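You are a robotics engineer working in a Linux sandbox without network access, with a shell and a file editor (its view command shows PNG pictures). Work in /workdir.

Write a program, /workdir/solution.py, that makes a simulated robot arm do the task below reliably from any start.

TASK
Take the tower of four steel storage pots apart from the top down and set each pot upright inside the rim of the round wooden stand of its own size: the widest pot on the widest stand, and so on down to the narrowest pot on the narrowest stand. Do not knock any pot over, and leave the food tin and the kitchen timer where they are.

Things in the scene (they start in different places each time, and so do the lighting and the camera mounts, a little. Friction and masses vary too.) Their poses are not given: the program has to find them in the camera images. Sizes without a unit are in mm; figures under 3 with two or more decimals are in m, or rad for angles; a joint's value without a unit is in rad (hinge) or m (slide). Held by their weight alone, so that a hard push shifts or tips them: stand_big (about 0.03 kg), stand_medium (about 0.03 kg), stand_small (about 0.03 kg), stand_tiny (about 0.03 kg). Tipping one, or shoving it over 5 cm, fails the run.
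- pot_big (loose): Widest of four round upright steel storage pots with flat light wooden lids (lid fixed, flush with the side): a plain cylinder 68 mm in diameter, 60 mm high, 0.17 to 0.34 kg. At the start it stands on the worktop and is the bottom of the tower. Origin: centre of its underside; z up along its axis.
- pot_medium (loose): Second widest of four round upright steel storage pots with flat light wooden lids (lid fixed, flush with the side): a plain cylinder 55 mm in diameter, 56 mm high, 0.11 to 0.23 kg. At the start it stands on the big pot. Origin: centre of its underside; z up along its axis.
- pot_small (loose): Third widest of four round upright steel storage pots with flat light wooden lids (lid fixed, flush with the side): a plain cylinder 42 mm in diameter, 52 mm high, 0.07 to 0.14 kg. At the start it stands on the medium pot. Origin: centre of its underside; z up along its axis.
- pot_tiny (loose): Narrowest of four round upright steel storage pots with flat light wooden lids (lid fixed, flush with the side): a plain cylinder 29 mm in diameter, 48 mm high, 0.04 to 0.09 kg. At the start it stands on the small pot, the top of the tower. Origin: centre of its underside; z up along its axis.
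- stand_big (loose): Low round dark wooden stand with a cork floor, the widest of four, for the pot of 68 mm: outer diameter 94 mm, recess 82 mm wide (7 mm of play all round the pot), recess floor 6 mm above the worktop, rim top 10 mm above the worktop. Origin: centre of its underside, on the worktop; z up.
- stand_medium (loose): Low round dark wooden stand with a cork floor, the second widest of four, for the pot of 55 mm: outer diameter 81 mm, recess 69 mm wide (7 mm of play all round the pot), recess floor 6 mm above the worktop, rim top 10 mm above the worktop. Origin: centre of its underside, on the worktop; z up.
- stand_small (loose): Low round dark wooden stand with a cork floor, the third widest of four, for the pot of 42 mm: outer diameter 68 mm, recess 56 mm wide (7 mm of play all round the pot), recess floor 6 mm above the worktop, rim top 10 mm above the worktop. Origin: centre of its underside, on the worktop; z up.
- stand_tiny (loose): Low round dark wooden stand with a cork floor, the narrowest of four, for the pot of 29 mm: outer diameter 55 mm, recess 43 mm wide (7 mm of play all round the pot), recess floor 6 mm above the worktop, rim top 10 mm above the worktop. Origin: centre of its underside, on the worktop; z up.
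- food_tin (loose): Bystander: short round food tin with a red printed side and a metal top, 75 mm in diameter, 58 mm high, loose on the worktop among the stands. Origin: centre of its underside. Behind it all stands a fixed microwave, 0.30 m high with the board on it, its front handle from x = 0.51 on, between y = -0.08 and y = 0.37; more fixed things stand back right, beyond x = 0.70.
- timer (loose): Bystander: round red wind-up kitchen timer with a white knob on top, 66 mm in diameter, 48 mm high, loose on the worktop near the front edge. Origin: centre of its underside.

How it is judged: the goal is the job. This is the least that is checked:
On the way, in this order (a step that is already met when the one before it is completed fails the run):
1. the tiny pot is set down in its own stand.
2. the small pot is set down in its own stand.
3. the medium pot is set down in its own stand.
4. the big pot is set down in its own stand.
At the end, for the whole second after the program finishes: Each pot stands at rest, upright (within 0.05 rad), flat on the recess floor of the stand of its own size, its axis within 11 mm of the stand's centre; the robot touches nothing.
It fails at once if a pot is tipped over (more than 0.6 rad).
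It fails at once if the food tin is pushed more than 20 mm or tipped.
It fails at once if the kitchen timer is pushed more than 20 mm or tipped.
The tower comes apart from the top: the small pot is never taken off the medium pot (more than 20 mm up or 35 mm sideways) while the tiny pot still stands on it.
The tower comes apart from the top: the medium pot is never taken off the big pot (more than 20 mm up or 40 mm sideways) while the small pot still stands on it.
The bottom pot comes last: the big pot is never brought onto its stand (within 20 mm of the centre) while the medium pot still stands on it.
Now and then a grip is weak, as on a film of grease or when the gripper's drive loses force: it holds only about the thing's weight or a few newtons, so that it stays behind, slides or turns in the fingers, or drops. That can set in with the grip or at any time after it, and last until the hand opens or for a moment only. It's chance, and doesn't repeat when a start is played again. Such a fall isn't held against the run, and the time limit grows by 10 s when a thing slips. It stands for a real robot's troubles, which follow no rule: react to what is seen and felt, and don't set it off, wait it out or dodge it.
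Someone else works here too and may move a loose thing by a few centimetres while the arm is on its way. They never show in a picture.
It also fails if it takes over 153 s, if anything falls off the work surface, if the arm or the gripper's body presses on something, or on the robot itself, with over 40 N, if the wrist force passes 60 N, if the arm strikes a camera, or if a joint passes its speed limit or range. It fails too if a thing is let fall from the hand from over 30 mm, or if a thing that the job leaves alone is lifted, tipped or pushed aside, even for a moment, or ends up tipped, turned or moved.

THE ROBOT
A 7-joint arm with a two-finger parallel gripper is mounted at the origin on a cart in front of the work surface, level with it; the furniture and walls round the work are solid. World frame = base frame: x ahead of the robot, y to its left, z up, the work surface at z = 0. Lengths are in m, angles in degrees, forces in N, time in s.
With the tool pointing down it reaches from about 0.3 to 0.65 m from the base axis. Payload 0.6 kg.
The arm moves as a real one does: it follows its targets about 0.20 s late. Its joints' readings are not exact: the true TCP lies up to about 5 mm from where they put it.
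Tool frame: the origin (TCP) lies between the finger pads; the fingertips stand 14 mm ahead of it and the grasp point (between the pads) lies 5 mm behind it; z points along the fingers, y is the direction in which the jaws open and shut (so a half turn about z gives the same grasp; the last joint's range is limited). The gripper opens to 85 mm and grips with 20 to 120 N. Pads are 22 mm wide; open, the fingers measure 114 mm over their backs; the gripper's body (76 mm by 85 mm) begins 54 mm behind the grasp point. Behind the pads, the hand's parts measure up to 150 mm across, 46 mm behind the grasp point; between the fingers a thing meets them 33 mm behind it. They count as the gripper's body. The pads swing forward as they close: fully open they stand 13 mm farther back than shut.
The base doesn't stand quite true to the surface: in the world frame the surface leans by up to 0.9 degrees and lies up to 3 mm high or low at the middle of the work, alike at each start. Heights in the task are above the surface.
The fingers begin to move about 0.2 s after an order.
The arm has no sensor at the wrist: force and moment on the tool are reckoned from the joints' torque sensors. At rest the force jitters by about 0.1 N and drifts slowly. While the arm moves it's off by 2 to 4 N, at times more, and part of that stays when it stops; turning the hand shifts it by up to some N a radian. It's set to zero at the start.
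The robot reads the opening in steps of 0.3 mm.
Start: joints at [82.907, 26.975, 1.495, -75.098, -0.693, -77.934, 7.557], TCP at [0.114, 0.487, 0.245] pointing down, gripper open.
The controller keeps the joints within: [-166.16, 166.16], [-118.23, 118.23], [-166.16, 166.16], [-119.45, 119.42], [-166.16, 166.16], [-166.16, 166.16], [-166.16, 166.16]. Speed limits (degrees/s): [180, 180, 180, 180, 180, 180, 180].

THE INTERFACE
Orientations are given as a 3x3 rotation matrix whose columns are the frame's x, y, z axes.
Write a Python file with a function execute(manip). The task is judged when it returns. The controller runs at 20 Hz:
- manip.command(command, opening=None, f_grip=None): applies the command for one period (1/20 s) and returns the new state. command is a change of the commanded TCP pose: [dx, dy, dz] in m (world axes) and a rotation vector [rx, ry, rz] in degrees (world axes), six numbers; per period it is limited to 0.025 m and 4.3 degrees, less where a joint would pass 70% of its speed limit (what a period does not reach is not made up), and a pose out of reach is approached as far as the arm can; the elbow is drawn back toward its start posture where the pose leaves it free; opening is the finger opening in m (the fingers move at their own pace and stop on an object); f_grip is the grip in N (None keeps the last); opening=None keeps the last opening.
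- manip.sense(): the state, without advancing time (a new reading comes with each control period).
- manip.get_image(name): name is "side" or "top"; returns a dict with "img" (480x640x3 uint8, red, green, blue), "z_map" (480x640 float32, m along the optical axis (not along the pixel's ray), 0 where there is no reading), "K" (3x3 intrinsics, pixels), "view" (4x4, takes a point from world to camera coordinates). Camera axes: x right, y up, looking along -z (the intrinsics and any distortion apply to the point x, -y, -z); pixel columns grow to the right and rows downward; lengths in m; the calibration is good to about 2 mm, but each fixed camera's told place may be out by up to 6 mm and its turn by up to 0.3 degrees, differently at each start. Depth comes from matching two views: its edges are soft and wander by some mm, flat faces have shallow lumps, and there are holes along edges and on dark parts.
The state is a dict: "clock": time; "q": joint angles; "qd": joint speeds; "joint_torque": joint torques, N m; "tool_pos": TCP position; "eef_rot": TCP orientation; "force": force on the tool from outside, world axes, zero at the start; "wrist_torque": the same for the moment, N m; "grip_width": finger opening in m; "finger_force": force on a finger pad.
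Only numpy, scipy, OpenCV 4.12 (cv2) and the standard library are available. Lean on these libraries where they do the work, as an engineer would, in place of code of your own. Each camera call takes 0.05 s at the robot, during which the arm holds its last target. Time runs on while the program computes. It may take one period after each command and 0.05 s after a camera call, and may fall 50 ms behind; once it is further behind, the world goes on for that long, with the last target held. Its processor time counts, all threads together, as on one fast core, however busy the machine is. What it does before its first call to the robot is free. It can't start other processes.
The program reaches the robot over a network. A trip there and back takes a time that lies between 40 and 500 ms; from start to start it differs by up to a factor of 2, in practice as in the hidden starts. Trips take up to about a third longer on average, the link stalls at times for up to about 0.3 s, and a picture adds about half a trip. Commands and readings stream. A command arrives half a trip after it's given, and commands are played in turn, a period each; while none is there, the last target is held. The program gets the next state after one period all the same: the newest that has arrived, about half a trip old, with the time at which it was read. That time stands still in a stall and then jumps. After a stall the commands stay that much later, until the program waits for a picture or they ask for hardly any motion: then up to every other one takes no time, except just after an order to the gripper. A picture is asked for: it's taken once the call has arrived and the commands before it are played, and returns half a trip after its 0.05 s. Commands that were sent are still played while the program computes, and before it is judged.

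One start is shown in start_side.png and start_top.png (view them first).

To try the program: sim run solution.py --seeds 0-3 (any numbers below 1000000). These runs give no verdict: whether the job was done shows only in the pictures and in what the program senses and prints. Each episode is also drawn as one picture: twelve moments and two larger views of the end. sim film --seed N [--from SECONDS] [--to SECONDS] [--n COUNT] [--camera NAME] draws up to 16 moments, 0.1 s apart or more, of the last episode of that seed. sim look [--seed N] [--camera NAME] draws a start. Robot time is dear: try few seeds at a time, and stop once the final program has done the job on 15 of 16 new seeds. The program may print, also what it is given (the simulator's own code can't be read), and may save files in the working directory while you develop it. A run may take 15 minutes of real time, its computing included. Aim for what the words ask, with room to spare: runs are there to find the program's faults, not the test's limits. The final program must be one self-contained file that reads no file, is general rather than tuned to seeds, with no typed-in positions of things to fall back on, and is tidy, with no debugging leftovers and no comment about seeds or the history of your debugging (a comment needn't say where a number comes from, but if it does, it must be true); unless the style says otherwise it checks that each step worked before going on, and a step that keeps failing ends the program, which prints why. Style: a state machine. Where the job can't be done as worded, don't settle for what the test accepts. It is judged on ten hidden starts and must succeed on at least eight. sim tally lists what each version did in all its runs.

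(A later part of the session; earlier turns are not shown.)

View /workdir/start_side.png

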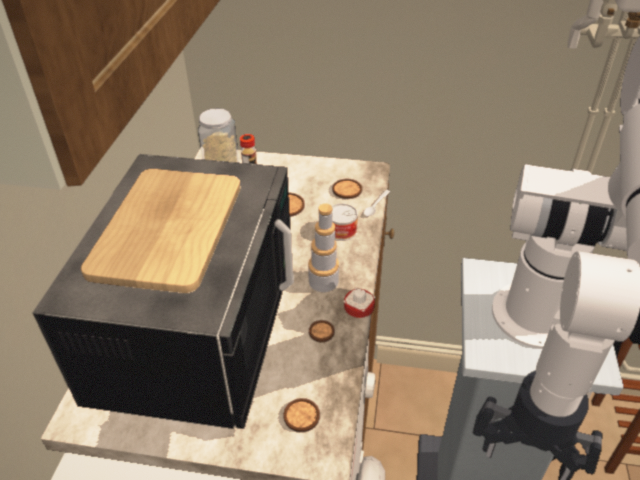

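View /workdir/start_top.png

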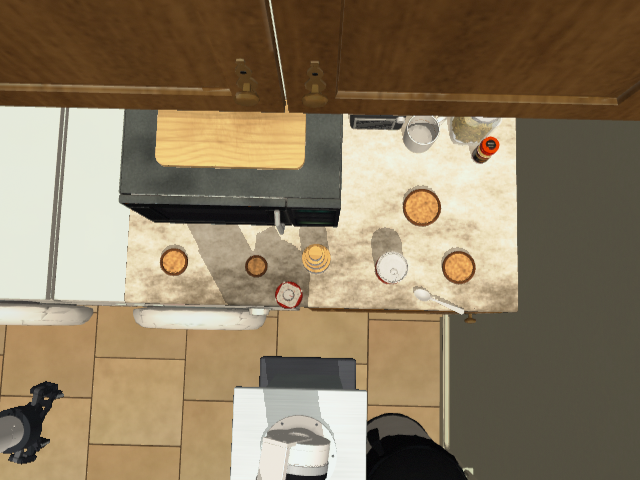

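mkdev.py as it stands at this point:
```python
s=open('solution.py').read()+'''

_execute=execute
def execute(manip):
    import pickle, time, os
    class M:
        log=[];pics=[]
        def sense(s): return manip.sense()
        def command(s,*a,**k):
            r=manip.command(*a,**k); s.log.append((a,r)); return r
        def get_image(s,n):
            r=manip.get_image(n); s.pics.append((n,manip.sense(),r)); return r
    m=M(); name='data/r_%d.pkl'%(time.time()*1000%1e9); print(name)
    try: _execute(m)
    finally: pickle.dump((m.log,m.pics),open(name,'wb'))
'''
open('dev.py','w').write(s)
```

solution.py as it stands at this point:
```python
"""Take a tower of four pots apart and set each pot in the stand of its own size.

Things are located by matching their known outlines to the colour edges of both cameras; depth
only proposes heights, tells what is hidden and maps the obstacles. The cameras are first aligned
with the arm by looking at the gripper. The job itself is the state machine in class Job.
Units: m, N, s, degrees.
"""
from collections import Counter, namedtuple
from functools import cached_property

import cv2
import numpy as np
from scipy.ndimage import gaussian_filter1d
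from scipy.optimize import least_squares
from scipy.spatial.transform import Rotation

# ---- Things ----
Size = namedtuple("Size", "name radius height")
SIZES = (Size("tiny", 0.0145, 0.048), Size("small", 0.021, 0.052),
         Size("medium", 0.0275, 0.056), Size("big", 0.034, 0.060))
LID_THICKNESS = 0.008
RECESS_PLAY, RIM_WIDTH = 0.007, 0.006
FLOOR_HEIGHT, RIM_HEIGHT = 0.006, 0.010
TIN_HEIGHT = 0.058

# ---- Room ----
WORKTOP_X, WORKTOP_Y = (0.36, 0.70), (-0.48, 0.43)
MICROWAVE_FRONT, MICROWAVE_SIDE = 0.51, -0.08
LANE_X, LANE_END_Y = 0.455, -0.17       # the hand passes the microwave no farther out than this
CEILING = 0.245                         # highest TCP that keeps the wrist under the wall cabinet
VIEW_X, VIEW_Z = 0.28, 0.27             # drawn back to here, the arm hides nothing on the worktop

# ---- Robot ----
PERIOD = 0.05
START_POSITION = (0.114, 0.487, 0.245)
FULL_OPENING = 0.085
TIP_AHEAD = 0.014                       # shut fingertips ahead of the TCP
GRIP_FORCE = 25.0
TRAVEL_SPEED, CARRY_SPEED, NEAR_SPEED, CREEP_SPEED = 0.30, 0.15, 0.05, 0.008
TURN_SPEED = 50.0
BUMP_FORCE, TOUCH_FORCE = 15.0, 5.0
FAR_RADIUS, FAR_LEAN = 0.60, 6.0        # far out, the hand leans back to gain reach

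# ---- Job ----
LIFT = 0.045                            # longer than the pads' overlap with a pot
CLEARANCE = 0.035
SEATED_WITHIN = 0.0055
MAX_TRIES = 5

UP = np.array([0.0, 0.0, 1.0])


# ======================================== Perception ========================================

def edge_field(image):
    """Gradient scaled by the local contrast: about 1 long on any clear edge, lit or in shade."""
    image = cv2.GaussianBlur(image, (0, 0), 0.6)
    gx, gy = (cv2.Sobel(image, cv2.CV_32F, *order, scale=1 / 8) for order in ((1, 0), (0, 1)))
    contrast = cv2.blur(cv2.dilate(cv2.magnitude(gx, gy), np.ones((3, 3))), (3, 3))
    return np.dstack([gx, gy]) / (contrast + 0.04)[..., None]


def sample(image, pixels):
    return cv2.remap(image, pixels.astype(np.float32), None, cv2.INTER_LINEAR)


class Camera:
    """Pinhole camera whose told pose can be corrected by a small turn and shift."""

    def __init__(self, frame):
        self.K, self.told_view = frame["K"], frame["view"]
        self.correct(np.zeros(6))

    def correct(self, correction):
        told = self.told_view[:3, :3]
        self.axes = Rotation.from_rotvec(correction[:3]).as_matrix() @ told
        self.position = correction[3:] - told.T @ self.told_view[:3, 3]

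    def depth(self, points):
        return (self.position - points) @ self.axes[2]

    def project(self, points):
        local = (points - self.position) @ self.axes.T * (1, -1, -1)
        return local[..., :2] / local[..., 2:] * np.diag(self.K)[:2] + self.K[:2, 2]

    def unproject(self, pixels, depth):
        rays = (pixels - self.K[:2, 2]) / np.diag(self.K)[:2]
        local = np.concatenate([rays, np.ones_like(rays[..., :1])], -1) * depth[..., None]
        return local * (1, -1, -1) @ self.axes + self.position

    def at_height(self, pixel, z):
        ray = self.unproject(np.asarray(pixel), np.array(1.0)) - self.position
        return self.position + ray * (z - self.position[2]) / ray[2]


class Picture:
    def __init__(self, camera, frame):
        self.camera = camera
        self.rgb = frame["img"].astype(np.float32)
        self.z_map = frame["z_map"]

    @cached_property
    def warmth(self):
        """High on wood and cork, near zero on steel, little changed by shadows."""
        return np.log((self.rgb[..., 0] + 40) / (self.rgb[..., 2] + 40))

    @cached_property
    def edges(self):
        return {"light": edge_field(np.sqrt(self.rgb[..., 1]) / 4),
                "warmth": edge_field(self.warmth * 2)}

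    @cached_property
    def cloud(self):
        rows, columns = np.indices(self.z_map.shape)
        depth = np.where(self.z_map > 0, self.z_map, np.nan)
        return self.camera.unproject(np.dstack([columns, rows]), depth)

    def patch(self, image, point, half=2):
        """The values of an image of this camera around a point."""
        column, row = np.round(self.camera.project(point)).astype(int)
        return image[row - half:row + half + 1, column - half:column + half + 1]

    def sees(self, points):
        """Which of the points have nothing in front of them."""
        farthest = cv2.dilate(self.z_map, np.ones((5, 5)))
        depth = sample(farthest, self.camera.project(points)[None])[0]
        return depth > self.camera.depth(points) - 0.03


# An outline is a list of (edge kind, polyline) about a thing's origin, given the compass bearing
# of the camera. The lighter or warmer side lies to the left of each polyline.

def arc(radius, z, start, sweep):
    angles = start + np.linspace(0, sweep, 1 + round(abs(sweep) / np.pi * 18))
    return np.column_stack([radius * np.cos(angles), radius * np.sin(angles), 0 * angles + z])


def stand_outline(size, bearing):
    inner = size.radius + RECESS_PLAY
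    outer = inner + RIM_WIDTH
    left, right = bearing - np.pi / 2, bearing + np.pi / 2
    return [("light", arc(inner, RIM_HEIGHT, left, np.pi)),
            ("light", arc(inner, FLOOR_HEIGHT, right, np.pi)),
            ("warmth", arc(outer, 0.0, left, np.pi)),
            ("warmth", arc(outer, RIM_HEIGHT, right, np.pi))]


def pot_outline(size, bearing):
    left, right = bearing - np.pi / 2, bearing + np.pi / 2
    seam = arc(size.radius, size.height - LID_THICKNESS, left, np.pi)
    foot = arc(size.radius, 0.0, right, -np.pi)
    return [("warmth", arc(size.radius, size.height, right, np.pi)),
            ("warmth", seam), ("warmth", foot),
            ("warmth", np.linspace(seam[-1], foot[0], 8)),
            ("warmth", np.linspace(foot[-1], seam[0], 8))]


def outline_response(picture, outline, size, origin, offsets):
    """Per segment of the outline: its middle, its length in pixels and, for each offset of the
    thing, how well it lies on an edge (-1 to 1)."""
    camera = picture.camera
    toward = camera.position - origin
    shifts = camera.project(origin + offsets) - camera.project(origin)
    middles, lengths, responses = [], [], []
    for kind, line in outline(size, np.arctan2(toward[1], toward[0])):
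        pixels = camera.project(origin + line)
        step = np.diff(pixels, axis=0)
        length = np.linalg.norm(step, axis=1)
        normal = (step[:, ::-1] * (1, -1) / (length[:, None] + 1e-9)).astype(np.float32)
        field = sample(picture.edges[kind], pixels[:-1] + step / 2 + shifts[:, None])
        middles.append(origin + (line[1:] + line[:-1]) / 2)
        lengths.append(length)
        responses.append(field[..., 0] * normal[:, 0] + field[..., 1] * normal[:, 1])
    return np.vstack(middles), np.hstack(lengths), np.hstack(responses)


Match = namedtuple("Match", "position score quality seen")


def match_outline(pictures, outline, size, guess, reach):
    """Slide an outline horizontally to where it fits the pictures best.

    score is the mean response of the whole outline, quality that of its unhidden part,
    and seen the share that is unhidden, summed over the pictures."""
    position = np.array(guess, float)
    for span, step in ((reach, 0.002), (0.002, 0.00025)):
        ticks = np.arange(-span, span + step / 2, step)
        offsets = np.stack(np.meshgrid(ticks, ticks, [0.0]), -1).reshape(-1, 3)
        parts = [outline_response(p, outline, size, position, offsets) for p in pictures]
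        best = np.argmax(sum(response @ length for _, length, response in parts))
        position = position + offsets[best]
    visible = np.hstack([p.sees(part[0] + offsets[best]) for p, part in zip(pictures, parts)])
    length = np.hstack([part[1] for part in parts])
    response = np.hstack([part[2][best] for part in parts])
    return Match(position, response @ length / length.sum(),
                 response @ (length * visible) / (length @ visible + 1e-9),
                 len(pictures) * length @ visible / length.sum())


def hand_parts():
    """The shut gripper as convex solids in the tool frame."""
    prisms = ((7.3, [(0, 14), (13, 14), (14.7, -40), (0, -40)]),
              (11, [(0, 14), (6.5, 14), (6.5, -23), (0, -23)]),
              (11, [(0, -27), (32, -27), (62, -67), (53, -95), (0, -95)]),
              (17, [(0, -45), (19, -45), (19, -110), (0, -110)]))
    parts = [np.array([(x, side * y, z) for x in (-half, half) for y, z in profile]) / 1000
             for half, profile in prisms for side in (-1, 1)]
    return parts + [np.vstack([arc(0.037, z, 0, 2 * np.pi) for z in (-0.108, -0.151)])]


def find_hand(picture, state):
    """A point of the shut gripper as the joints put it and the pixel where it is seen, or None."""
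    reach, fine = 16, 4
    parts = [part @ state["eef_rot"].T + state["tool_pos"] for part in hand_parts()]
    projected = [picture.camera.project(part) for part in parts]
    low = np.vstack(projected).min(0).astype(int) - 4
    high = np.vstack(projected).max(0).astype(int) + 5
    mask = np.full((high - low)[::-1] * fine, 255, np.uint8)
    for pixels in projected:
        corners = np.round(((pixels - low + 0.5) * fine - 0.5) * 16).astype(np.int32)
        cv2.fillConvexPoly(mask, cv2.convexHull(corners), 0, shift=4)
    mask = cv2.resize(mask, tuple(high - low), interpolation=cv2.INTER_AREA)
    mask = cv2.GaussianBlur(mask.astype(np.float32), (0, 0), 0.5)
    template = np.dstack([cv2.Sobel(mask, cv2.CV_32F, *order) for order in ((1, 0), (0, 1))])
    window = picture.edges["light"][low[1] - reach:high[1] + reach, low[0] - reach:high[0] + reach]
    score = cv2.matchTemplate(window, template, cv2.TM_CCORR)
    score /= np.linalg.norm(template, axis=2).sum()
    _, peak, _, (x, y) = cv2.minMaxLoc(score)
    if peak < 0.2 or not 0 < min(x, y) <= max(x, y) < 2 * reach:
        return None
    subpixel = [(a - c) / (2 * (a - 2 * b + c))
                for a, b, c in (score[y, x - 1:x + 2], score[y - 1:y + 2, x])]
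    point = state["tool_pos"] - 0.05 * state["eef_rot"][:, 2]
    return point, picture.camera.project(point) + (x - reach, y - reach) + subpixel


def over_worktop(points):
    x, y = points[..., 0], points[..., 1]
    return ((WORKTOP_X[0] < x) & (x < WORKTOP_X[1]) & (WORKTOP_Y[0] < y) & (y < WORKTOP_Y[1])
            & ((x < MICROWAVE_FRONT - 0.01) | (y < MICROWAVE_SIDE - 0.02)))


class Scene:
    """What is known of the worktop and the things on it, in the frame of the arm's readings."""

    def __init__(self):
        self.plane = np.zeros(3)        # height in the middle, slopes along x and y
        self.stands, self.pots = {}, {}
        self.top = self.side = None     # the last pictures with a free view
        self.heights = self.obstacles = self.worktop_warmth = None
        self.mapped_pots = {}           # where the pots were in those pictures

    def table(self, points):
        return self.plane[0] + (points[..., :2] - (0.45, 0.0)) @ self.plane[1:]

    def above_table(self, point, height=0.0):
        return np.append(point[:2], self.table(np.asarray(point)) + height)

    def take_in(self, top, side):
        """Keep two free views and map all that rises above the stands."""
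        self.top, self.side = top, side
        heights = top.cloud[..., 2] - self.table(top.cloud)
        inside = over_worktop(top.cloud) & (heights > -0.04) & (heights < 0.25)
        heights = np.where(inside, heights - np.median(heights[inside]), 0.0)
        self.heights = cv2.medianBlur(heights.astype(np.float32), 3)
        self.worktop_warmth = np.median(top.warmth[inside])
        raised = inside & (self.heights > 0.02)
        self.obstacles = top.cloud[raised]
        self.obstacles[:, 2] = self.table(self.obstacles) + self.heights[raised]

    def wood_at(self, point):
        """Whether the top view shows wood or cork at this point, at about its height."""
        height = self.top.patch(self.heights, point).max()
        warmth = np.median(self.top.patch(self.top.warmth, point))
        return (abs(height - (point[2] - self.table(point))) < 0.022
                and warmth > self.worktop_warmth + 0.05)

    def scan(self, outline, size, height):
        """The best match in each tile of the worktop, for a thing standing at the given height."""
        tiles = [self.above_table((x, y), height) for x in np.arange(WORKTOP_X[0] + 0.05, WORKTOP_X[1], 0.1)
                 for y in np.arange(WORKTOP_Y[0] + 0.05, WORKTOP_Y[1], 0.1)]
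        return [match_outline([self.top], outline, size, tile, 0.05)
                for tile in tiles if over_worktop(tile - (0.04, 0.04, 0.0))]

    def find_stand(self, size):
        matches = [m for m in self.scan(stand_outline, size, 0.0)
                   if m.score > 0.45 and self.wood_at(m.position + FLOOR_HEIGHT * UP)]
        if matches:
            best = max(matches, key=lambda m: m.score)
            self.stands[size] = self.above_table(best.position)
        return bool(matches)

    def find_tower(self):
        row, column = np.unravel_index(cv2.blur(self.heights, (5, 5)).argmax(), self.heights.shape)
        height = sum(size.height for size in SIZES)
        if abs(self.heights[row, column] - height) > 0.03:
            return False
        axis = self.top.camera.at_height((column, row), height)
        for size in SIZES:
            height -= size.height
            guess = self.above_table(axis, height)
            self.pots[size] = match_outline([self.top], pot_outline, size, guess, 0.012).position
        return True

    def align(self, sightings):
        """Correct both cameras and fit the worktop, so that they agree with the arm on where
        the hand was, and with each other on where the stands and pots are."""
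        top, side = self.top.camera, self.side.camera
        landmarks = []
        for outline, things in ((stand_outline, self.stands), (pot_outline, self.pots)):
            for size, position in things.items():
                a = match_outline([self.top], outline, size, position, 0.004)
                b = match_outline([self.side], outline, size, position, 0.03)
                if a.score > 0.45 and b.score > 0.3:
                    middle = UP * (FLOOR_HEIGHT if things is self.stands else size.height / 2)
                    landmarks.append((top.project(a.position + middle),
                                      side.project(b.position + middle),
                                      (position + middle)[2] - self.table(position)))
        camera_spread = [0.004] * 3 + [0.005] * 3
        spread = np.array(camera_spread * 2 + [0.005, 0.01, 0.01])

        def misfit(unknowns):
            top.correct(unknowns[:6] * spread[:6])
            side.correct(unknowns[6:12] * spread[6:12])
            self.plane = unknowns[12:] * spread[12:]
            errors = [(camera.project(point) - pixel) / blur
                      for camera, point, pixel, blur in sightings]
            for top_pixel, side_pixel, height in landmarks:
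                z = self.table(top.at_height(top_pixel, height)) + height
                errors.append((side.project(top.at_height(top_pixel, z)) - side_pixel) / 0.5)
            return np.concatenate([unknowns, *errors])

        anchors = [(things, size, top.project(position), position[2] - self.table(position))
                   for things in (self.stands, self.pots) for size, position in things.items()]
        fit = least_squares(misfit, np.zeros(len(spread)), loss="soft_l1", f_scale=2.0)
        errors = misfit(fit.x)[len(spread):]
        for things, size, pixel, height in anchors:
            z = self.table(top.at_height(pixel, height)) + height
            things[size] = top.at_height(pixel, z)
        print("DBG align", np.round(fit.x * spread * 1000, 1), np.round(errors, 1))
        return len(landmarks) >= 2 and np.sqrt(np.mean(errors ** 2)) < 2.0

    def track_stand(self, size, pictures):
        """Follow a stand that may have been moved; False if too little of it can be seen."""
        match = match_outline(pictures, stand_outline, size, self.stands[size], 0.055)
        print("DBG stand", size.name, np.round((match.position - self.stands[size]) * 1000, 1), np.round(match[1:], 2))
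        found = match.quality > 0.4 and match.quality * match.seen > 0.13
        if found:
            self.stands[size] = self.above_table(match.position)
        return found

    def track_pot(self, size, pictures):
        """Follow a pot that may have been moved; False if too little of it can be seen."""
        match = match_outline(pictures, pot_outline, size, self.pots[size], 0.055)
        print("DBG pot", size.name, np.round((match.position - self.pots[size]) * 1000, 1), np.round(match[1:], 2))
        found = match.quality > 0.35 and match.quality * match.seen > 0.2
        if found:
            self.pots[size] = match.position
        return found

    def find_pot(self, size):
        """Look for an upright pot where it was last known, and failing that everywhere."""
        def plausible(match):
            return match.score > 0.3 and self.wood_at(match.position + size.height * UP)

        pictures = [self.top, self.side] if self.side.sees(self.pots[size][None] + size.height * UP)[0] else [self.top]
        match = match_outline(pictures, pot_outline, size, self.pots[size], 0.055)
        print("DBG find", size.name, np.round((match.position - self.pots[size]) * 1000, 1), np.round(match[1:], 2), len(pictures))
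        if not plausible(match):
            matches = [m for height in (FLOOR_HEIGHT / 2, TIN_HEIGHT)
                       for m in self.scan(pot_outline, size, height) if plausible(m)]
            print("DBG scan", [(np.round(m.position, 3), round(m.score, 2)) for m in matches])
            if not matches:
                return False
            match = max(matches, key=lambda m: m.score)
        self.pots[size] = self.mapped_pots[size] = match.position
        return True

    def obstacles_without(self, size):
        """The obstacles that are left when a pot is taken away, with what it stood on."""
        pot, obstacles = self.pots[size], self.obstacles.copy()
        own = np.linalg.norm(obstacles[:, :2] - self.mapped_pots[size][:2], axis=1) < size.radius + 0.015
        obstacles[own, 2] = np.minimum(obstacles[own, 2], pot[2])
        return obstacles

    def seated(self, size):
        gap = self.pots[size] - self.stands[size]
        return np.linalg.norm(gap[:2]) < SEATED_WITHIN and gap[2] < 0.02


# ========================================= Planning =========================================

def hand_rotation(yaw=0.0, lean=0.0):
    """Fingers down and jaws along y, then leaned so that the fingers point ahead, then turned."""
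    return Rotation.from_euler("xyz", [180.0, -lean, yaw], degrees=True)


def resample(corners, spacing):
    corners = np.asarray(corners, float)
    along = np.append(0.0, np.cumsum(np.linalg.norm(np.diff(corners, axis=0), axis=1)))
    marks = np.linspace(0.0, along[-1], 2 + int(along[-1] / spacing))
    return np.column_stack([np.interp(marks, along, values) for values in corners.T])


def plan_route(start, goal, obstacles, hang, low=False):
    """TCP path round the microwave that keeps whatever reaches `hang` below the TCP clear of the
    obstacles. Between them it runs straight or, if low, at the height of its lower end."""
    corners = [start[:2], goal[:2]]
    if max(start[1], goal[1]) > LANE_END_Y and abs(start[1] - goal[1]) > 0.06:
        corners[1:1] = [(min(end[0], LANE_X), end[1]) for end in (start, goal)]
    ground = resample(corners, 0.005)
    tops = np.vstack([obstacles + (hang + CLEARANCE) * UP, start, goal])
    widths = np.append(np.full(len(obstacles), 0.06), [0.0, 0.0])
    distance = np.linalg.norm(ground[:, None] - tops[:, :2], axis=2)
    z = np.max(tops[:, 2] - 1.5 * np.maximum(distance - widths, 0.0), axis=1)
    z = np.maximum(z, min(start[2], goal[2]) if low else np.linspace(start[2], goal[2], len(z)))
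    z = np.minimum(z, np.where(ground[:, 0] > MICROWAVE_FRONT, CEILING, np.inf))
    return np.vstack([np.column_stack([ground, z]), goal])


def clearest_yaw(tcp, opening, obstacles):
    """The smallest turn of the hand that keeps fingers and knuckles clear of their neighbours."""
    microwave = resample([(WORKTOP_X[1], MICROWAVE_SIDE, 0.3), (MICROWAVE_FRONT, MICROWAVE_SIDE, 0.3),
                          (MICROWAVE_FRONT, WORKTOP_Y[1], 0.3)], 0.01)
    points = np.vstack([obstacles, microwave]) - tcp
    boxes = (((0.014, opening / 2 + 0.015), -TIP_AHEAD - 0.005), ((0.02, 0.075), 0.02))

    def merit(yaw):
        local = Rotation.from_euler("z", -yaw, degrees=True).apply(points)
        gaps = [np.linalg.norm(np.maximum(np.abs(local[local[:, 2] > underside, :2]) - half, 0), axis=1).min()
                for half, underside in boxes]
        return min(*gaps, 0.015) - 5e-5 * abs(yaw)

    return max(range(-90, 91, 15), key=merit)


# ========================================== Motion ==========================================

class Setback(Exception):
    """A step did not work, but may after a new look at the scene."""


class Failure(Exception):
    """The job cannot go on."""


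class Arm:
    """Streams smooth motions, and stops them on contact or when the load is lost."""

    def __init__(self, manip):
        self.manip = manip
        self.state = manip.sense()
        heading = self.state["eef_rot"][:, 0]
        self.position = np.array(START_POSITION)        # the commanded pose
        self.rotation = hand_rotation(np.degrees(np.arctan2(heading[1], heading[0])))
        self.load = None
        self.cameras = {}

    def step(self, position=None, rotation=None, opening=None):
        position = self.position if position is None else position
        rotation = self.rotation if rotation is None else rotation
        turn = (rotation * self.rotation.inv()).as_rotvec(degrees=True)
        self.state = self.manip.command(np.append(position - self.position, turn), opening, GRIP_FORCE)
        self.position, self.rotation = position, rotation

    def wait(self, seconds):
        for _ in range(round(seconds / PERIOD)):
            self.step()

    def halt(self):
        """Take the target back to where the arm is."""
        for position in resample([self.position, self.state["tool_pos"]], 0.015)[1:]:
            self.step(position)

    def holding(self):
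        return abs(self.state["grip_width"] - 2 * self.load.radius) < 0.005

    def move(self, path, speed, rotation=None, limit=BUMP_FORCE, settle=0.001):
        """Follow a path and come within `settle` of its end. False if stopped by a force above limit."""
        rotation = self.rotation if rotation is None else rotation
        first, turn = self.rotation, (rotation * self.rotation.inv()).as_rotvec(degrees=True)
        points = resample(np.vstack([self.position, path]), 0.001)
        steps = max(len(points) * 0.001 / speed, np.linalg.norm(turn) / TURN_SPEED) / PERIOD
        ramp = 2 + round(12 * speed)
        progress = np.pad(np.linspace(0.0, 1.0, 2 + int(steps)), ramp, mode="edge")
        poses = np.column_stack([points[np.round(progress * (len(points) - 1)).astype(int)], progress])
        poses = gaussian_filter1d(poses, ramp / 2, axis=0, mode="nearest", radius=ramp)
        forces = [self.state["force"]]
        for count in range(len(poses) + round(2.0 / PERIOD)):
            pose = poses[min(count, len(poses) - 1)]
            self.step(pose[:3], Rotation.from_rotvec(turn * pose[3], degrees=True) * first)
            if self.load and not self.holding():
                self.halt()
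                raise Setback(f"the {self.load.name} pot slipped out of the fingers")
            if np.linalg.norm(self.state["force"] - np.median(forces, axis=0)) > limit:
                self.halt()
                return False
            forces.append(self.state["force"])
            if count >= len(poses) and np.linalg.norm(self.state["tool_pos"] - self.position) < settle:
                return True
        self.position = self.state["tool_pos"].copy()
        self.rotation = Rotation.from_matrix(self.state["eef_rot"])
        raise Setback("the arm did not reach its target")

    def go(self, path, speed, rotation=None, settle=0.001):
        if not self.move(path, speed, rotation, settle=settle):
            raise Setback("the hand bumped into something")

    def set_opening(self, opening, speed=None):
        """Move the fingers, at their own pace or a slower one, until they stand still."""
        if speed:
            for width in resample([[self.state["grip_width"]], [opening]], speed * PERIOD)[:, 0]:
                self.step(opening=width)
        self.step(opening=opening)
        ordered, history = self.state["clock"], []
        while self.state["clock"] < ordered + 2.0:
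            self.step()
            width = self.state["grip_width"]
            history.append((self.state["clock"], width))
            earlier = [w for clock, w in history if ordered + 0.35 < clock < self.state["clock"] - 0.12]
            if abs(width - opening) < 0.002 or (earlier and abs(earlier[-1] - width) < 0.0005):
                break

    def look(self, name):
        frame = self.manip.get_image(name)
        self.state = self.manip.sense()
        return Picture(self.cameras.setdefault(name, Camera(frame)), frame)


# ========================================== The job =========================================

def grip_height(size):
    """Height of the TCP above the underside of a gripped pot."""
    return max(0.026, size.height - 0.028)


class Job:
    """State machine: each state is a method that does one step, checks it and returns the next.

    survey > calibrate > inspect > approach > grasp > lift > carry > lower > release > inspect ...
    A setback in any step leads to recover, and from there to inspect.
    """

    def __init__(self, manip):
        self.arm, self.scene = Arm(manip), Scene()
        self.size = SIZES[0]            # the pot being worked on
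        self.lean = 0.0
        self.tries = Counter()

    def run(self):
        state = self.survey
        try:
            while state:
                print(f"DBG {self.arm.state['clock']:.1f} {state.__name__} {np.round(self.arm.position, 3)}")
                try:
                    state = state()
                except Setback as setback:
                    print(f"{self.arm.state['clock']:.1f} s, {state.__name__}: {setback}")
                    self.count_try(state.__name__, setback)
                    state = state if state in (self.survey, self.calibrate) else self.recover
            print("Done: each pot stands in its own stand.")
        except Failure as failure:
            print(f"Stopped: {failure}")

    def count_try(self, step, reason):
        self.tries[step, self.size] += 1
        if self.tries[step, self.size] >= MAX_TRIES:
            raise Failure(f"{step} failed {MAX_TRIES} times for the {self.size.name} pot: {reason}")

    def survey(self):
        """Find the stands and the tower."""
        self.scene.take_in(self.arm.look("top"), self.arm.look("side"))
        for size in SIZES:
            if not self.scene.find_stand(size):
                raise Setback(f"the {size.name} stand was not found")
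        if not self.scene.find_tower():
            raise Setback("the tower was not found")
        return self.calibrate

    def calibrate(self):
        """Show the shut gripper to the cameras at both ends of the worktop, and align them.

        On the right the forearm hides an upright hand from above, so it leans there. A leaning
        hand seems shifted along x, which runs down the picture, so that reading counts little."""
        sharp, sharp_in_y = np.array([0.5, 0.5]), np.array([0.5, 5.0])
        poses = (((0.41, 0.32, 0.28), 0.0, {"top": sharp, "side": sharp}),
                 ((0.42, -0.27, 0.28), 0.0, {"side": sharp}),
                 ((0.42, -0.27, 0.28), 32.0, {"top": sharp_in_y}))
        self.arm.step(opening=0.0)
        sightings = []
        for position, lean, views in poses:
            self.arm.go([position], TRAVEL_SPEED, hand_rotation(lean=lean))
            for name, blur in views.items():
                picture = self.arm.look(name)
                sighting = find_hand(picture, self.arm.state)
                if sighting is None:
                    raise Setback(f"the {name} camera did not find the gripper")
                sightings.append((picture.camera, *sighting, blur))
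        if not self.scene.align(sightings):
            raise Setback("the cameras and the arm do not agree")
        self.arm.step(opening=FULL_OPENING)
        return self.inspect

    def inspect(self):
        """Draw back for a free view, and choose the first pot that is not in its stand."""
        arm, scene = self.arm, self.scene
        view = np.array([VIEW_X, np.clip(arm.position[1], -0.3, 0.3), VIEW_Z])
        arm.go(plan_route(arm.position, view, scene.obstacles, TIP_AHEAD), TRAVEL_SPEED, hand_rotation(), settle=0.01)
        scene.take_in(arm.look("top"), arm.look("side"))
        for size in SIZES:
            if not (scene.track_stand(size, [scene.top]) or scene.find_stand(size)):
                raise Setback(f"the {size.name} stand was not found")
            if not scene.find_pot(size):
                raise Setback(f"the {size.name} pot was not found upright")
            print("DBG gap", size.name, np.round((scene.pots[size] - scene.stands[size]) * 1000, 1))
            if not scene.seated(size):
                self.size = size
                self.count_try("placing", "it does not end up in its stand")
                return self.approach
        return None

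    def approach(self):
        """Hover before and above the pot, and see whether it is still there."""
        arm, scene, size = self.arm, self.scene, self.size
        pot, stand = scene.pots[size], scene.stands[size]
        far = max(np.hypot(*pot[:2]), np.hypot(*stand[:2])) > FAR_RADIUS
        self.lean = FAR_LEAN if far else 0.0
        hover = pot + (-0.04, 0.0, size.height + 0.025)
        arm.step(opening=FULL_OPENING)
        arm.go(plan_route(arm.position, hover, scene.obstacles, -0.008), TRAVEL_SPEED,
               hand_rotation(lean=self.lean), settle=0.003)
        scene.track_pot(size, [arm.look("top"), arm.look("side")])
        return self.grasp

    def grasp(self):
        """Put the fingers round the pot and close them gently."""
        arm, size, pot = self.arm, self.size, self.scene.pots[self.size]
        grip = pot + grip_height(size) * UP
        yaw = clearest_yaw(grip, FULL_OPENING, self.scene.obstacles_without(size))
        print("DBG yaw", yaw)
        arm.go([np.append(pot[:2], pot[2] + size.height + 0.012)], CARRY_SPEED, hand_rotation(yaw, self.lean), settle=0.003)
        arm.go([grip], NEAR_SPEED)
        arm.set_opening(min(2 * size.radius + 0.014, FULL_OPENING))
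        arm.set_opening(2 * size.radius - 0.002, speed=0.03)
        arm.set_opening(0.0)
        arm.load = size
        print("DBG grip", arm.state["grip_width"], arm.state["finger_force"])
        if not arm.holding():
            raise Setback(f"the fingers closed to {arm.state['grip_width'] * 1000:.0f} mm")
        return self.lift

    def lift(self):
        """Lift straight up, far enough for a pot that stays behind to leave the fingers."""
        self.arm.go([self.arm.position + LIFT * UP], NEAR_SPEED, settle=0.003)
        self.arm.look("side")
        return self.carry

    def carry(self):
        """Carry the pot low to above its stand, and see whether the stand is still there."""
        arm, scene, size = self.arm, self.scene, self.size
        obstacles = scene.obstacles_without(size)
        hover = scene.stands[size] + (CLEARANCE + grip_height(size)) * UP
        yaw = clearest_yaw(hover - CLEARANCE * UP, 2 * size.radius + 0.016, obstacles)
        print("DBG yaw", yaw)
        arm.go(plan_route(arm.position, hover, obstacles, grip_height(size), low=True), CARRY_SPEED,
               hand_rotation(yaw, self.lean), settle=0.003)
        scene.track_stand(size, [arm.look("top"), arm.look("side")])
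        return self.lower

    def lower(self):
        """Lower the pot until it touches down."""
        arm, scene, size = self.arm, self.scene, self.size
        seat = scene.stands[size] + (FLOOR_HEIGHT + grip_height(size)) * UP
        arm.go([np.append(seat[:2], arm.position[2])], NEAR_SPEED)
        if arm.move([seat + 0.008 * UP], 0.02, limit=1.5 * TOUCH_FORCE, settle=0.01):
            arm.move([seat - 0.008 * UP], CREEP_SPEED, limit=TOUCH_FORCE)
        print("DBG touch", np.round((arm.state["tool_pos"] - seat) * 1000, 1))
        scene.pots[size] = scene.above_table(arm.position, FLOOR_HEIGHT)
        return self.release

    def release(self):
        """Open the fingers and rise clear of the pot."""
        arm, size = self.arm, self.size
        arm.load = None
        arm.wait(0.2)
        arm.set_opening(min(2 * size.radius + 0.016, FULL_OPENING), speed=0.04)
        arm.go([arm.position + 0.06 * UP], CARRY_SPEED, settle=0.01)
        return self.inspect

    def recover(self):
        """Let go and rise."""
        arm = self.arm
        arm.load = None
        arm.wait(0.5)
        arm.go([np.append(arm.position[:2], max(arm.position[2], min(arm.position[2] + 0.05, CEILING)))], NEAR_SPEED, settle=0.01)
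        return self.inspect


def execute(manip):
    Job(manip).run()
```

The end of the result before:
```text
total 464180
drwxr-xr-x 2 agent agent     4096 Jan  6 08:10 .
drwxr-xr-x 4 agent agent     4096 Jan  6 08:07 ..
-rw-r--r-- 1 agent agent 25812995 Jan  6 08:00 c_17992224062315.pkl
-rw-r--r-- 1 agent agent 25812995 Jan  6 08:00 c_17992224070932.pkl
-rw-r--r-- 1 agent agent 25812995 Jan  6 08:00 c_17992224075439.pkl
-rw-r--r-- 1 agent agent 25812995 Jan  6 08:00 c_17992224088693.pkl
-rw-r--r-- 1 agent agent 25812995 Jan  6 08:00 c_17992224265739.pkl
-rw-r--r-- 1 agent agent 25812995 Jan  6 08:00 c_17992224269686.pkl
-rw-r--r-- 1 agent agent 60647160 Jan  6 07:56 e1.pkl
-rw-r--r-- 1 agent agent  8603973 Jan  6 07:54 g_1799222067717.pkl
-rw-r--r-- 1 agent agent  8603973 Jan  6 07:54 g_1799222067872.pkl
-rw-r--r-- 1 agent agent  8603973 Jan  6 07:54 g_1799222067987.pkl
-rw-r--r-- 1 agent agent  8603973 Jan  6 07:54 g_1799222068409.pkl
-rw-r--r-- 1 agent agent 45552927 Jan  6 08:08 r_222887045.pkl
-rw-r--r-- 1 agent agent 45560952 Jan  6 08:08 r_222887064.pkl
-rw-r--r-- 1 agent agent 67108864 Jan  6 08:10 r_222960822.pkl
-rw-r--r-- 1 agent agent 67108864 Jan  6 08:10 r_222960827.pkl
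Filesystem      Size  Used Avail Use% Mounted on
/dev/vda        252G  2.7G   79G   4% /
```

```bash
cd /workdir; rm data/r_*; python3 - <<'E'
s=open('solution.py').read()
s=s.replace("VIEW_X, VIEW_Z = 0.28, 0.27 ","VIEW_X, VIEW_Z = 0.27, 0.27 ")
s=s.replace("CLEARANCE = 0.035\n","CLEARANCE = 0.035\nHOVER = 0.075                           # a pot held this high leaves its stand in view\n")
s=s.replace('''        raised = inside & (self.heights > 0.02)
''','''        self.bare = inside & (np.abs(self.heights) < 0.012)
        raised = inside & (self.heights > 0.02)
''')
s=s.replace('''        camera_spread = [0.004]''','''        rows, columns = (index[::20] for index in np.nonzero(self.bare))
        bare_pixels, bare_depths = np.column_stack([columns, rows]), self.top.z_map[rows, columns]
        camera_spread = [0.004]''')
s=s.replace('''            return np.concatenate([unknowns, *errors])''','''            x, y, z = top.unproject(bare_pixels, bare_depths).T
            slopes = np.linalg.lstsq(np.column_stack([x, y, np.ones_like(x)]), z, rcond=None)[0][:2]
            errors.append((slopes - self.plane[1:]) / (0.004, 0.002))
            return np.concatenate([unknowns, *errors])''')
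s=s.replace('''def plan_route(start, goal, obstacles, hang, low=False):
    """TCP path round the microwave that keeps whatever reaches `hang` below the TCP clear of the
    obstacles. Between them it runs straight or, if low, at the height of its lower end."""''','''def plan_route(start, goal, obstacles, hang, floor=None):
    """TCP path round the microwave that keeps whatever reaches `hang` below the TCP clear of the
    obstacles. Between them it runs straight or, if a floor is given, at that height."""''')
s=s.replace("min(start[2], goal[2]) if low else np.linspace(start[2], goal[2], len(z)))","np.linspace(start[2], goal[2], len(z)) if floor is None else floor)")
s=s.replace("    return np.vstack([np.column_stack([ground, z]), goal])","    return np.column_stack([ground, z])")
s=s.replace('''        scene.track_pot(size, [arm.look("top"), arm.look("side")])
''','''        self.check_target(scene.track_pot, scene.pots, scene.obstacles, -0.008, TRAVEL_SPEED)
''')
s=s.replace('''        hover = scene.stands[size] + (CLEARANCE + grip_height(size)) * UP
        yaw = clearest_yaw(hover - CLEARANCE * UP, 2 * size.radius + 0.016, obstacles)
        print("DBG yaw", yaw)
        arm.go(plan_route(arm.position, hover, obstacles, grip_height(size), low=True), CARRY_SPEED,
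               hand_rotation(yaw, self.lean), settle=0.003)
        scene.track_stand(size, [arm.look("top"), arm.look("side")])
''','''        hang = grip_height(size)
        hover = scene.stands[size] + (HOVER + hang) * UP
        route = plan_route(arm.position, hover, obstacles, hang, hover[2] - HOVER + CLEARANCE)
        arm.go(route, CARRY_SPEED, hand_rotation(lean=self.lean), settle=0.003)
        self.check_target(scene.track_stand, scene.stands, obstacles, hang, CARRY_SPEED)
''')
s=s.replace('''        arm.go([np.append(seat[:2], arm.position[2])], NEAR_SPEED)
''','''        yaw = clearest_yaw(seat, 2 * size.radius + 0.016, scene.obstacles_without(size))
        print("DBG yaw", yaw)
        arm.go([seat + CLEARANCE * UP], 2 * NEAR_SPEED, hand_rotation(yaw, self.lean), settle=0.003)
''')
s=s.replace('''    def survey(self):''','''    def check_target(self, track, positions, obstacles, hang, speed):
        """Follow a target that may have been moved, and hover where it now is.

        If it is hidden, step to the left, where the arm is out of the top camera's way."""
        arm, size = self.arm, self.size
        target = positions[size]
        offset = arm.position - target
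        if not track(size, [arm.look("top"), arm.look("side")]):
            y = min(max(target[1] + 0.10, 0.6 * target[1] + 0.09), WORKTOP_Y[1] - 0.04)
            aside = np.array([min(arm.position[0], LANE_X), y, arm.position[2]])
            arm.go(plan_route(arm.position, aside, obstacles, hang), speed, settle=0.005)
            if not track(size, [arm.look("top"), arm.look("side")]):
                raise Setback(f"the target of the {size.name} pot is not where it was")
        hover = positions[size] + offset
        if np.linalg.norm(hover - arm.position) > 0.008:
            arm.go(plan_route(arm.position, hover, obstacles, hang), speed, settle=0.005)

    def survey(self):''')
s=s.replace("        self.heights = self.obstacles = self.worktop_warmth = None","        self.heights = self.obstacles = self.bare = self.worktop_warmth = None")
open('solution.py','w').write(s)
s=open('mkdev.py').read()
s=s.replace("pickle.dump((m.log,m.pics),open(name,'wb'))","pickle.dump((m.log,[(n,st,dict(r,img=cv2.imencode('.png',r['img'])[1],z_map=cv2.imencode('.png',(r['z_map']*2000).astype('u2'))[1])) for n,st,r in m.pics[:64]]),open(name,'wb'))")
open('mkdev.py','w').write(s)
E
cat >> u.py <<'E'
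def load(f):
    log,p=pickle.load(open(f,'rb'))
    return log,[(n,s,dict(r,img=cv2.imdecode(r['img'],-1),z_map=cv2.imdecode(r['z_map'],-1).astype('f4')/2000)) for n,s,r in p]
E
python3 mkdev.py; sim run dev.py --seeds 0,1,4,5 > o1.txt; cat > flt.sh <<'E'
grep -vE "DBG (stand|find) .*\[ ?-?0\.[0-9]? +-?0\.[0-9]? +0\. ?\] \[0\.[5-7]|yaw 0|DBG grip|DBG [0-9.]+ (grasp|release|lift)" $1 | awk '!(/DBG gap/ && seen[$0]++)'
E
sh flt.sh o1.txt
```

```text
seed 0: ran (103.12 s, 1.68 s of it while the program computed)
  peaks (forces smoothed over 0.04 s; joint_speed as a share of its limit): {'wrist_N': 10.26, 'joint_speed': 0.3}
  printed:
    data/r_223119855.pkl
    DBG 0.0 survey [0.114 0.487 0.245]
    DBG 0.2 calibrate [0.114 0.487 0.245]
    DBG align [ 1.4 -0.4 -2.1 -2.6 -2.2 -4.8 -3.7  0.6  0.9  2.2 -1.3 -1.8 -9.  -3.2
     -6.1] [ 0.6 -0.  -0.   0.4  0.1 -0.1 -0.2 -0.4 -0.3 -0.4  0.1 -0.4  0.  -0.3
      0.1 -0.2  0.1  0.8 -0.4  0.1]
    DBG 8.6 inspect [ 0.42 -0.27  0.28]
    DBG gap tiny [ 161.6 -558.2  170.9]
    DBG 10.2 approach [ 0.27 -0.27  0.27]
    DBG pot tiny [ 0.5 -0.5  0. ] [0.28 0.65 0.63]
    DBG 18.2 carry [ 0.605 -0.269  0.231]
    DBG stand tiny [ 0.  -0.7  0. ] [0.33 0.53 1.32]
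    DBG 24.9 lower [0.443 0.289 0.09 ]
    DBG touch [ 0.3 -0.   1.9]
    DBG 30.9 inspect [0.444 0.289 0.083]
    DBG stand tiny [-0.7 -3.7  0. ] [0.7 0.7 1. ]
    DBG find tiny [-2.7 -6.5  0. ] [0.48 0.48 2.  ] 2
    DBG gap tiny [-1.9 -2.8  6. ]
    DBG gap small [158.9 118.3 114.8]
    DBG 32.7 approach [0.27  0.289 0.27 ]
    DBG pot small [ 0.  -0.5  0. ] [0.2  0.56 0.63]
    DBG 42.1 carry [ 0.605 -0.271  0.179]
    DBG stand small [-0.2 -1.   0. ] [0.3  0.53 1.14]
    DBG 44.9 lower [ 0.447 -0.389  0.094]
    DBG touch [ 0.2 -0.6  2. ]
    DBG 50.9 inspect [ 0.446 -0.39   0.087]
    DBG find tiny [0.3 0.  0. ] [0.49 0.49 2.  ] 2
    DBG gap tiny [-1.6 -2.8  6. ]
    DBG stand small [ 0.  -1.2  0. ] [0.67 0.7  0.92]
    DBG find small [-1.5 -1.5  0. ] [0.6 0.6 2. ] 2
    DBG gap small [-1.3 -0.7  6. ]
    DBG gap medium [ 156.4 -249.6   61. ]
    DBG 52.8 approach [ 0.27 -0.3   0.27]
    DBG pot medium [ 5.  51.5  0. ] [0.12 0.   0.  ]
    DBG pot medium [0.2 0.  0. ] [0.39 0.59 1.35]
    DBG 65.2 carry [ 0.607 -0.272  0.125]
    DBG stand medium [-0.2 -0.7  0. ] [0.32 0.59 0.95]
    DBG 69.5 lower [ 0.45  -0.022  0.094]
    DBG touch [ 0.2 -0.2 -1.8]
    DBG 75.8 inspect [ 0.45  -0.023  0.083]
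    DBG find tiny [0. 0. 0.] [0.48 0.48 2.  ] 2
    DBG find medium [-1.5 -2.2  0. ] [0.41 0.41 2.  ] 2
    DBG gap medium [-1.6 -3.1  6. ]
    DBG gap big [160.9 -37.9  -0.3]
    DBG 77.7 approach [ 0.27  -0.023  0.27 ]
    DBG pot big [ 27.  -17.5   0. ] [0.08 0.   0.  ]
    DBG pot big [0. 0. 0.] [0.41 0.59 1.33]
    DBG 90.7 carry [ 0.609 -0.27   0.069]
    DBG stand big [-0.2 -0.5  0. ] [0.21 0.45 0.88]
    DBG 92.9 lower [ 0.448 -0.232  0.099]
    DBG touch [ 0.1 -0.2 -1.1]
    DBG 99.2 inspect [ 0.448 -0.233  0.089]
    DBG find tiny [-0.2  0.   0. ] [0.49 0.49 2.  ] 2
    DBG find medium [0. 0. 0.] [0.41 0.41 1.98] 2
    DBG gap medium [-1.8 -3.1  6. ]
    DBG find big [ 0.  -1.2  0. ] [0.6 0.6 2. ] 2
    DBG gap big [-0.6 -1.1  6. ]
    Done: each pot stands in its own stand.
seed 1: ran (100.65 s, 1.61 s of it while the program computed)
  peaks (forces smoothed over 0.04 s; joint_speed as a share of its limit): {'wrist_N': 11.38, 'joint_speed': 0.28}
  printed:
    data/r_223119819.pkl
    DBG 0.0 survey [0.114 0.487 0.245]
    DBG 0.2 calibrate [0.114 0.487 0.245]
    DBG align [-1.7  0.9  0.8  1.8 -6.8 -2.1  0.1 -1.2 -0.4 -0.2  3.  -3.7 -7.5 -7.7
     -3.3] [ 0.2 -0.4  0.3  0.3 -0.1  0.3  0.2 -0.3  0.9 -0.3 -0.1  0.  -0.2 -0.7
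     -0.1 -0.1 -0.2  0.2 -0.6  0.3 -0.3 -0.3]
    DBG 8.8 inspect [ 0.42 -0.27  0.28]
    DBG gap tiny [-144.2  404.6  167.8]
    DBG 10.4 approach [ 0.27 -0.27  0.27]
    DBG pot tiny [0.3 0.  0. ] [0.55 0.66 1.5 ]
    DBG 19.0 carry [0.447 0.129 0.231]
    DBG stand tiny [ 56.3 -20.5   0. ] [0.14 0.   0.  ]
    DBG 30.6 lower [ 0.591 -0.275  0.093]
    DBG touch [ 0.6 -0.4  3.2]
    DBG 36.3 inspect [ 0.591 -0.275  0.088]
    DBG stand tiny [-1.2 -5.7  0. ] [0.69 0.69 1.  ]
    DBG find tiny [-1.5 -5.   0. ] [0.56 0.56 1.  ] 1
    DBG gap tiny [0.3 0.4 6. ]
    DBG gap small [ -2.1 188.9 115.4]
    DBG 38.5 approach [ 0.27  -0.275  0.27 ]
    DBG pot small [0. 0. 0.] [0.41 0.52 1.5 ]
    DBG 47.2 carry [0.449 0.128 0.179]
    DBG stand small [ 0.3 -0.2  0. ] [0.29 0.56 0.96]
    DBG 49.9 lower [ 0.452 -0.061  0.094]
    DBG touch [ 0.1 -0.2  0.9]
    DBG 55.9 inspect [ 0.452 -0.062  0.086]
    DBG find tiny [0. 0. 0.] [0.41 0.57 1.48] 2
    DBG find small [ 0.3 -0.5  0. ] [0.39 0.39 2.  ] 2
    DBG gap small [ 0.3 -0.9  6. ]
    DBG gap medium [-19.3 508.9  58.5]
    DBG 57.8 approach [ 0.27  -0.062  0.27 ]
    DBG pot medium [0. 0. 0.] [0.54 0.66 1.64]
    DBG 65.8 carry [0.447 0.129 0.125]
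    DBG stand medium [ 0.3 -0.2  0. ] [0.32 0.54 1.11]
    DBG 70.8 lower [ 0.467 -0.38   0.097]
    DBG touch [ 0.3 -0.5  3.5]
    DBG 76.5 inspect [ 0.467 -0.381  0.091]
    DBG find small [0.  0.3 0. ] [0.4 0.4 2. ] 2
    DBG gap small [ 0.6 -0.4  6. ]
    DBG gap medium [0.7 0.6 6. ]
    DBG gap big [  9.2 323.9  -1.1]
    DBG 78.4 approach [ 0.27 -0.3   0.27]
    DBG pot big [0. 0. 0.] [0.39 0.56 1.35]
    DBG 87.2 carry [0.445 0.126 0.069]
    DBG stand big [1.  0.3 0. ] [0.26 0.54 0.95]
    DBG 90.8 lower [ 0.436 -0.198  0.1  ]
    DBG touch [ 0.1 -0.2  2.1]
    DBG 96.8 inspect [ 0.437 -0.198  0.093]
    DBG gap tiny [0.5 0.7 6. ]
    DBG find small [ 0.  -0.2  0. ] [0.39 0.39 2.  ] 2
    DBG gap medium [0.7 0.9 6. ]
    DBG gap big [1.3 0.3 6. ]
    Done: each pot stands in its own stand.
seed 4: ran (93.69 s, 1.66 s of it while the program computed)
  peaks (forces smoothed over 0.04 s; joint_speed as a share of its limit): {'wrist_N': 10.72, 'joint_speed': 0.31}
  printed:
    data/r_223119816.pkl
    DBG 0.0 survey [0.114 0.487 0.245]
    DBG 0.2 calibrate [0.114 0.487 0.245]
    DBG align [ -1.9   0.5  -3.7   2.8  -2.3   1.   -3.    1.6   3.1   0.5   3.4  -2.9
      -8.8  -9.5 -10.1] [ 0.2 -0.3  0.   0.9  0.  -0.6  0.2 -0.3  0.4 -1.1 -0.4 -0.  -0.  -0.3
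     -0.1 -0.4  0.2  0.6  0.   0.3 -0.1  0.5 -0.4  0.1]
    DBG 8.6 inspect [ 0.42 -0.27  0.28]
    DBG gap tiny [  26.8 -152.6  169.3]
    DBG 10.2 approach [ 0.27 -0.27  0.27]
    DBG pot tiny [0.  2.5 0. ] [0.26 0.55 0.87]
    DBG 17.9 carry [ 0.465 -0.349  0.234]
    DBG stand tiny [0.5 0.8 0. ] [0.25 0.43 0.89]
    DBG 20.4 lower [ 0.438 -0.199  0.104]
    DBG touch [ 0.  -0.3  0.4]
    DBG 26.6 inspect [ 0.439 -0.198  0.086]
    DBG stand tiny [-1.2 -5.   0. ] [0.71 0.71 1.  ]
    DBG find tiny [-2.  -4.7  0. ] [0.4 0.4 2. ] 2
    DBG gap tiny [-0.7  0.   5.9]
    DBG gap small [  13.4 -652.2  122.5]
    DBG 28.5 approach [ 0.27  -0.198  0.27 ]
    DBG pot small [ 0.3 -0.2  0. ] [0.26 0.62 0.75]
    DBG 36.4 carry [ 0.466 -0.353  0.182]
    DBG stand small [0.3 0.  0. ] [0.35 0.51 1.39]
    DBG 42.5 lower [0.452 0.299 0.089]
    DBG touch [0.3 0.  1.8]
    DBG 48.5 inspect [0.452 0.299 0.082]
    DBG find tiny [0.3 0.  0. ] [0.36 0.36 2.  ] 2
    DBG gap tiny [-0.7 -0.2  5.9]
    DBG find small [-0.7 -2.5  0. ] [0.46 0.46 2.  ] 2
    DBG gap small [-0.8 -2.3  6. ]
    DBG gap medium [   5.6 -311.    63.1]
    DBG 50.3 approach [0.27  0.299 0.27 ]
    DBG pot medium [ 0.8 -0.2  0. ] [0.29 0.57 0.93]
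    DBG 59.6 carry [ 0.466 -0.351  0.128]
    DBG stand medium [ 0.3 -0.7  0. ] [0.34 0.57 1.19]
    DBG 63.0 lower [ 0.46  -0.04   0.095]
    DBG touch [ 0.1 -0.2  0.6]
    DBG 69.0 inspect [ 0.46  -0.041  0.086]
    DBG find tiny [0. 0. 0.] [0.36 0.36 2.  ] 2
    DBG find small [ 0.3 -0.2  0. ] [0.45 0.45 2.  ] 2
    DBG gap small [-0.6 -2.5  6. ]
    DBG find medium [-1.5 -3.5  0. ] [0.31 0.31 1.98] 2
    DBG gap medium [-1.2 -4.4  6. ]
    DBG gap big [  12.2 -475.7    4.7]
    DBG 70.8 approach [ 0.27  -0.041  0.27 ]
    DBG pot big [0.8 0.  0. ] [0.3  0.56 0.97]
    DBG 79.2 carry [ 0.466 -0.352  0.072]
    DBG stand big [0.5 0.  0. ] [0.39 0.52 1.43]
    DBG 83.9 lower [0.453 0.123 0.097]
    DBG touch [ 0.1 -0.1  1.3]
    DBG 89.8 inspect [0.454 0.123 0.089]
    DBG find tiny [0. 0. 0.] [0.36 0.36 2.  ] 2
    DBG find small [0. 0. 0.] [0.45 0.45 2.  ] 2
    DBG find medium [0. 0. 0.] [0.31 0.3  1.98] 2
    DBG find big [-0.7 -2.5  0. ] [0.39 0.39 2.  ] 2
    DBG gap big [-0.3 -2.4  6. ]
    Done: each pot stands in its own stand.
seed 5: ran (96.86 s, 1.62 s of it while the program computed)
  peaks (forces smoothed over 0.04 s; joint_speed as a share of its limit): {'wrist_N': 11.18, 'joint_speed': 0.28}
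  printed:
    data/r_223119943.pkl
    DBG 0.0 survey [0.114 0.487 0.245]
    DBG 0.2 calibrate [0.114 0.487 0.245]
    DBG align [-0.7 -2.5 -2.  -0.3 -4.1  0.4 -4.   2.2  1.9  2.8  1.7 -9.4 -5.7 -3.4
     -3. ] [ 0.3 -0.1 -0.2  0.6  0.2 -0.1  0.2 -0.3  0.1 -2.5  0.5 -1.3 -0.  -0.
     -0.7  0.9  0.2  1.8 -0.1  0.1]
    DBG 8.8 inspect [ 0.42 -0.27  0.28]
    DBG gap tiny [  -7.3 -187.6  168.6]
    DBG 10.4 approach [ 0.27 -0.27  0.27]
    DBG pot tiny [0.3 0.  0. ] [0.39 0.52 1.44]
    DBG 18.9 carry [0.441 0.125 0.233]
    DBG stand tiny [0.8 1.5 0. ] [0.4  0.57 1.42]
    DBG 21.6 lower [0.448 0.313 0.094]
    DBG touch [ 0.3  0.1 -0.2]
    DBG 27.8 inspect [0.449 0.314 0.085]
    DBG stand tiny [ 0. -1.  0.] [0.75 0.75 1.  ]
    DBG gap tiny [-0.3  0.7  6. ]
    DBG find small [-0.2  0.   0. ] [0.49 0.49 1.84] 2
    DBG gap small [-157.7  395.1  115.3]
    DBG 29.7 approach [0.27 0.3  0.27]
    DBG pot small [ 0.  -0.2  0. ] [0.45 0.52 1.6 ]
    DBG 37.5 carry [0.439 0.124 0.181]
    DBG stand small [-28.5 -48.    0. ] [0.15 0.12 1.13]
    DBG stand small [0. 0. 0.] [0.46 0.72 1.38]
    DBG 49.0 lower [ 0.597 -0.271  0.096]
    DBG touch [ 0.7 -0.7  3.1]
    DBG 54.8 inspect [ 0.598 -0.271  0.09 ]
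    DBG gap small [ 0.6 -0.1  6. ]
    DBG find medium [ 0.  -0.5  0. ] [0.43 0.43 2.  ] 2
    DBG gap medium [  3.2 142.1  59.6]
    DBG 57.2 approach [ 0.27  -0.271  0.27 ]
    DBG pot medium [-0.2 -0.2  0. ] [0.36 0.46 1.48]
    DBG 65.8 carry [0.441 0.124 0.127]
    DBG stand medium [0.3 0.8 0. ] [0.42 0.59 1.26]
    DBG 67.7 lower [ 0.438 -0.018  0.097]
    DBG yaw -15
    DBG touch [ 0.3 -0.2  0.9]
    DBG 73.8 inspect [ 0.439 -0.018  0.089]
    DBG stand medium [ 0. -1.  0.] [0.76 0.76 1.  ]
    DBG find medium [ 1.5 -1.   0. ] [0.3  0.3  1.98] 2
    DBG gap medium [ 1.6 -0.2  6. ]
    DBG stand big [0.3 0.  0. ] [0.8 0.8 1. ]
    DBG gap big [ 2.000e-01  3.139e+02 -9.000e-01]
    DBG 75.6 approach [ 0.27  -0.018  0.27 ]
    DBG pot big [ 0.  -0.2  0. ] [0.39 0.55 1.32]
    DBG 83.5 carry [0.439 0.124 0.071]
    DBG stand big [-0.2  1.5  0. ] [0.28 0.55 0.98]
    DBG 87.1 lower [ 0.438 -0.189  0.102]
    DBG touch [ 0.4 -0.5  2.2]
    DBG 93.0 inspect [ 0.438 -0.188  0.095]
    DBG find medium [0. 0. 0.] [0.31 0.31 2.  ] 2
    DBG stand big [ 0.3 -1.5  0. ] [0.76 0.76 1.  ]
    DBG find big [ 1.  -0.5  0. ] [0.42 0.42 2.  ] 2
    DBG gap big [1.  0.6 6. ]
    Done: each pot stands in its own stand.
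seed 0 drawn, picture: /workdir/pics/film_19_0.png
seed 1 drawn, picture: /workdir/pics/film_19_1.png
seed 4 drawn, picture: /workdir/pics/film_19_4.png
seed 5 drawn, picture: /workdir/pics/film_19_5.png
4 run
```

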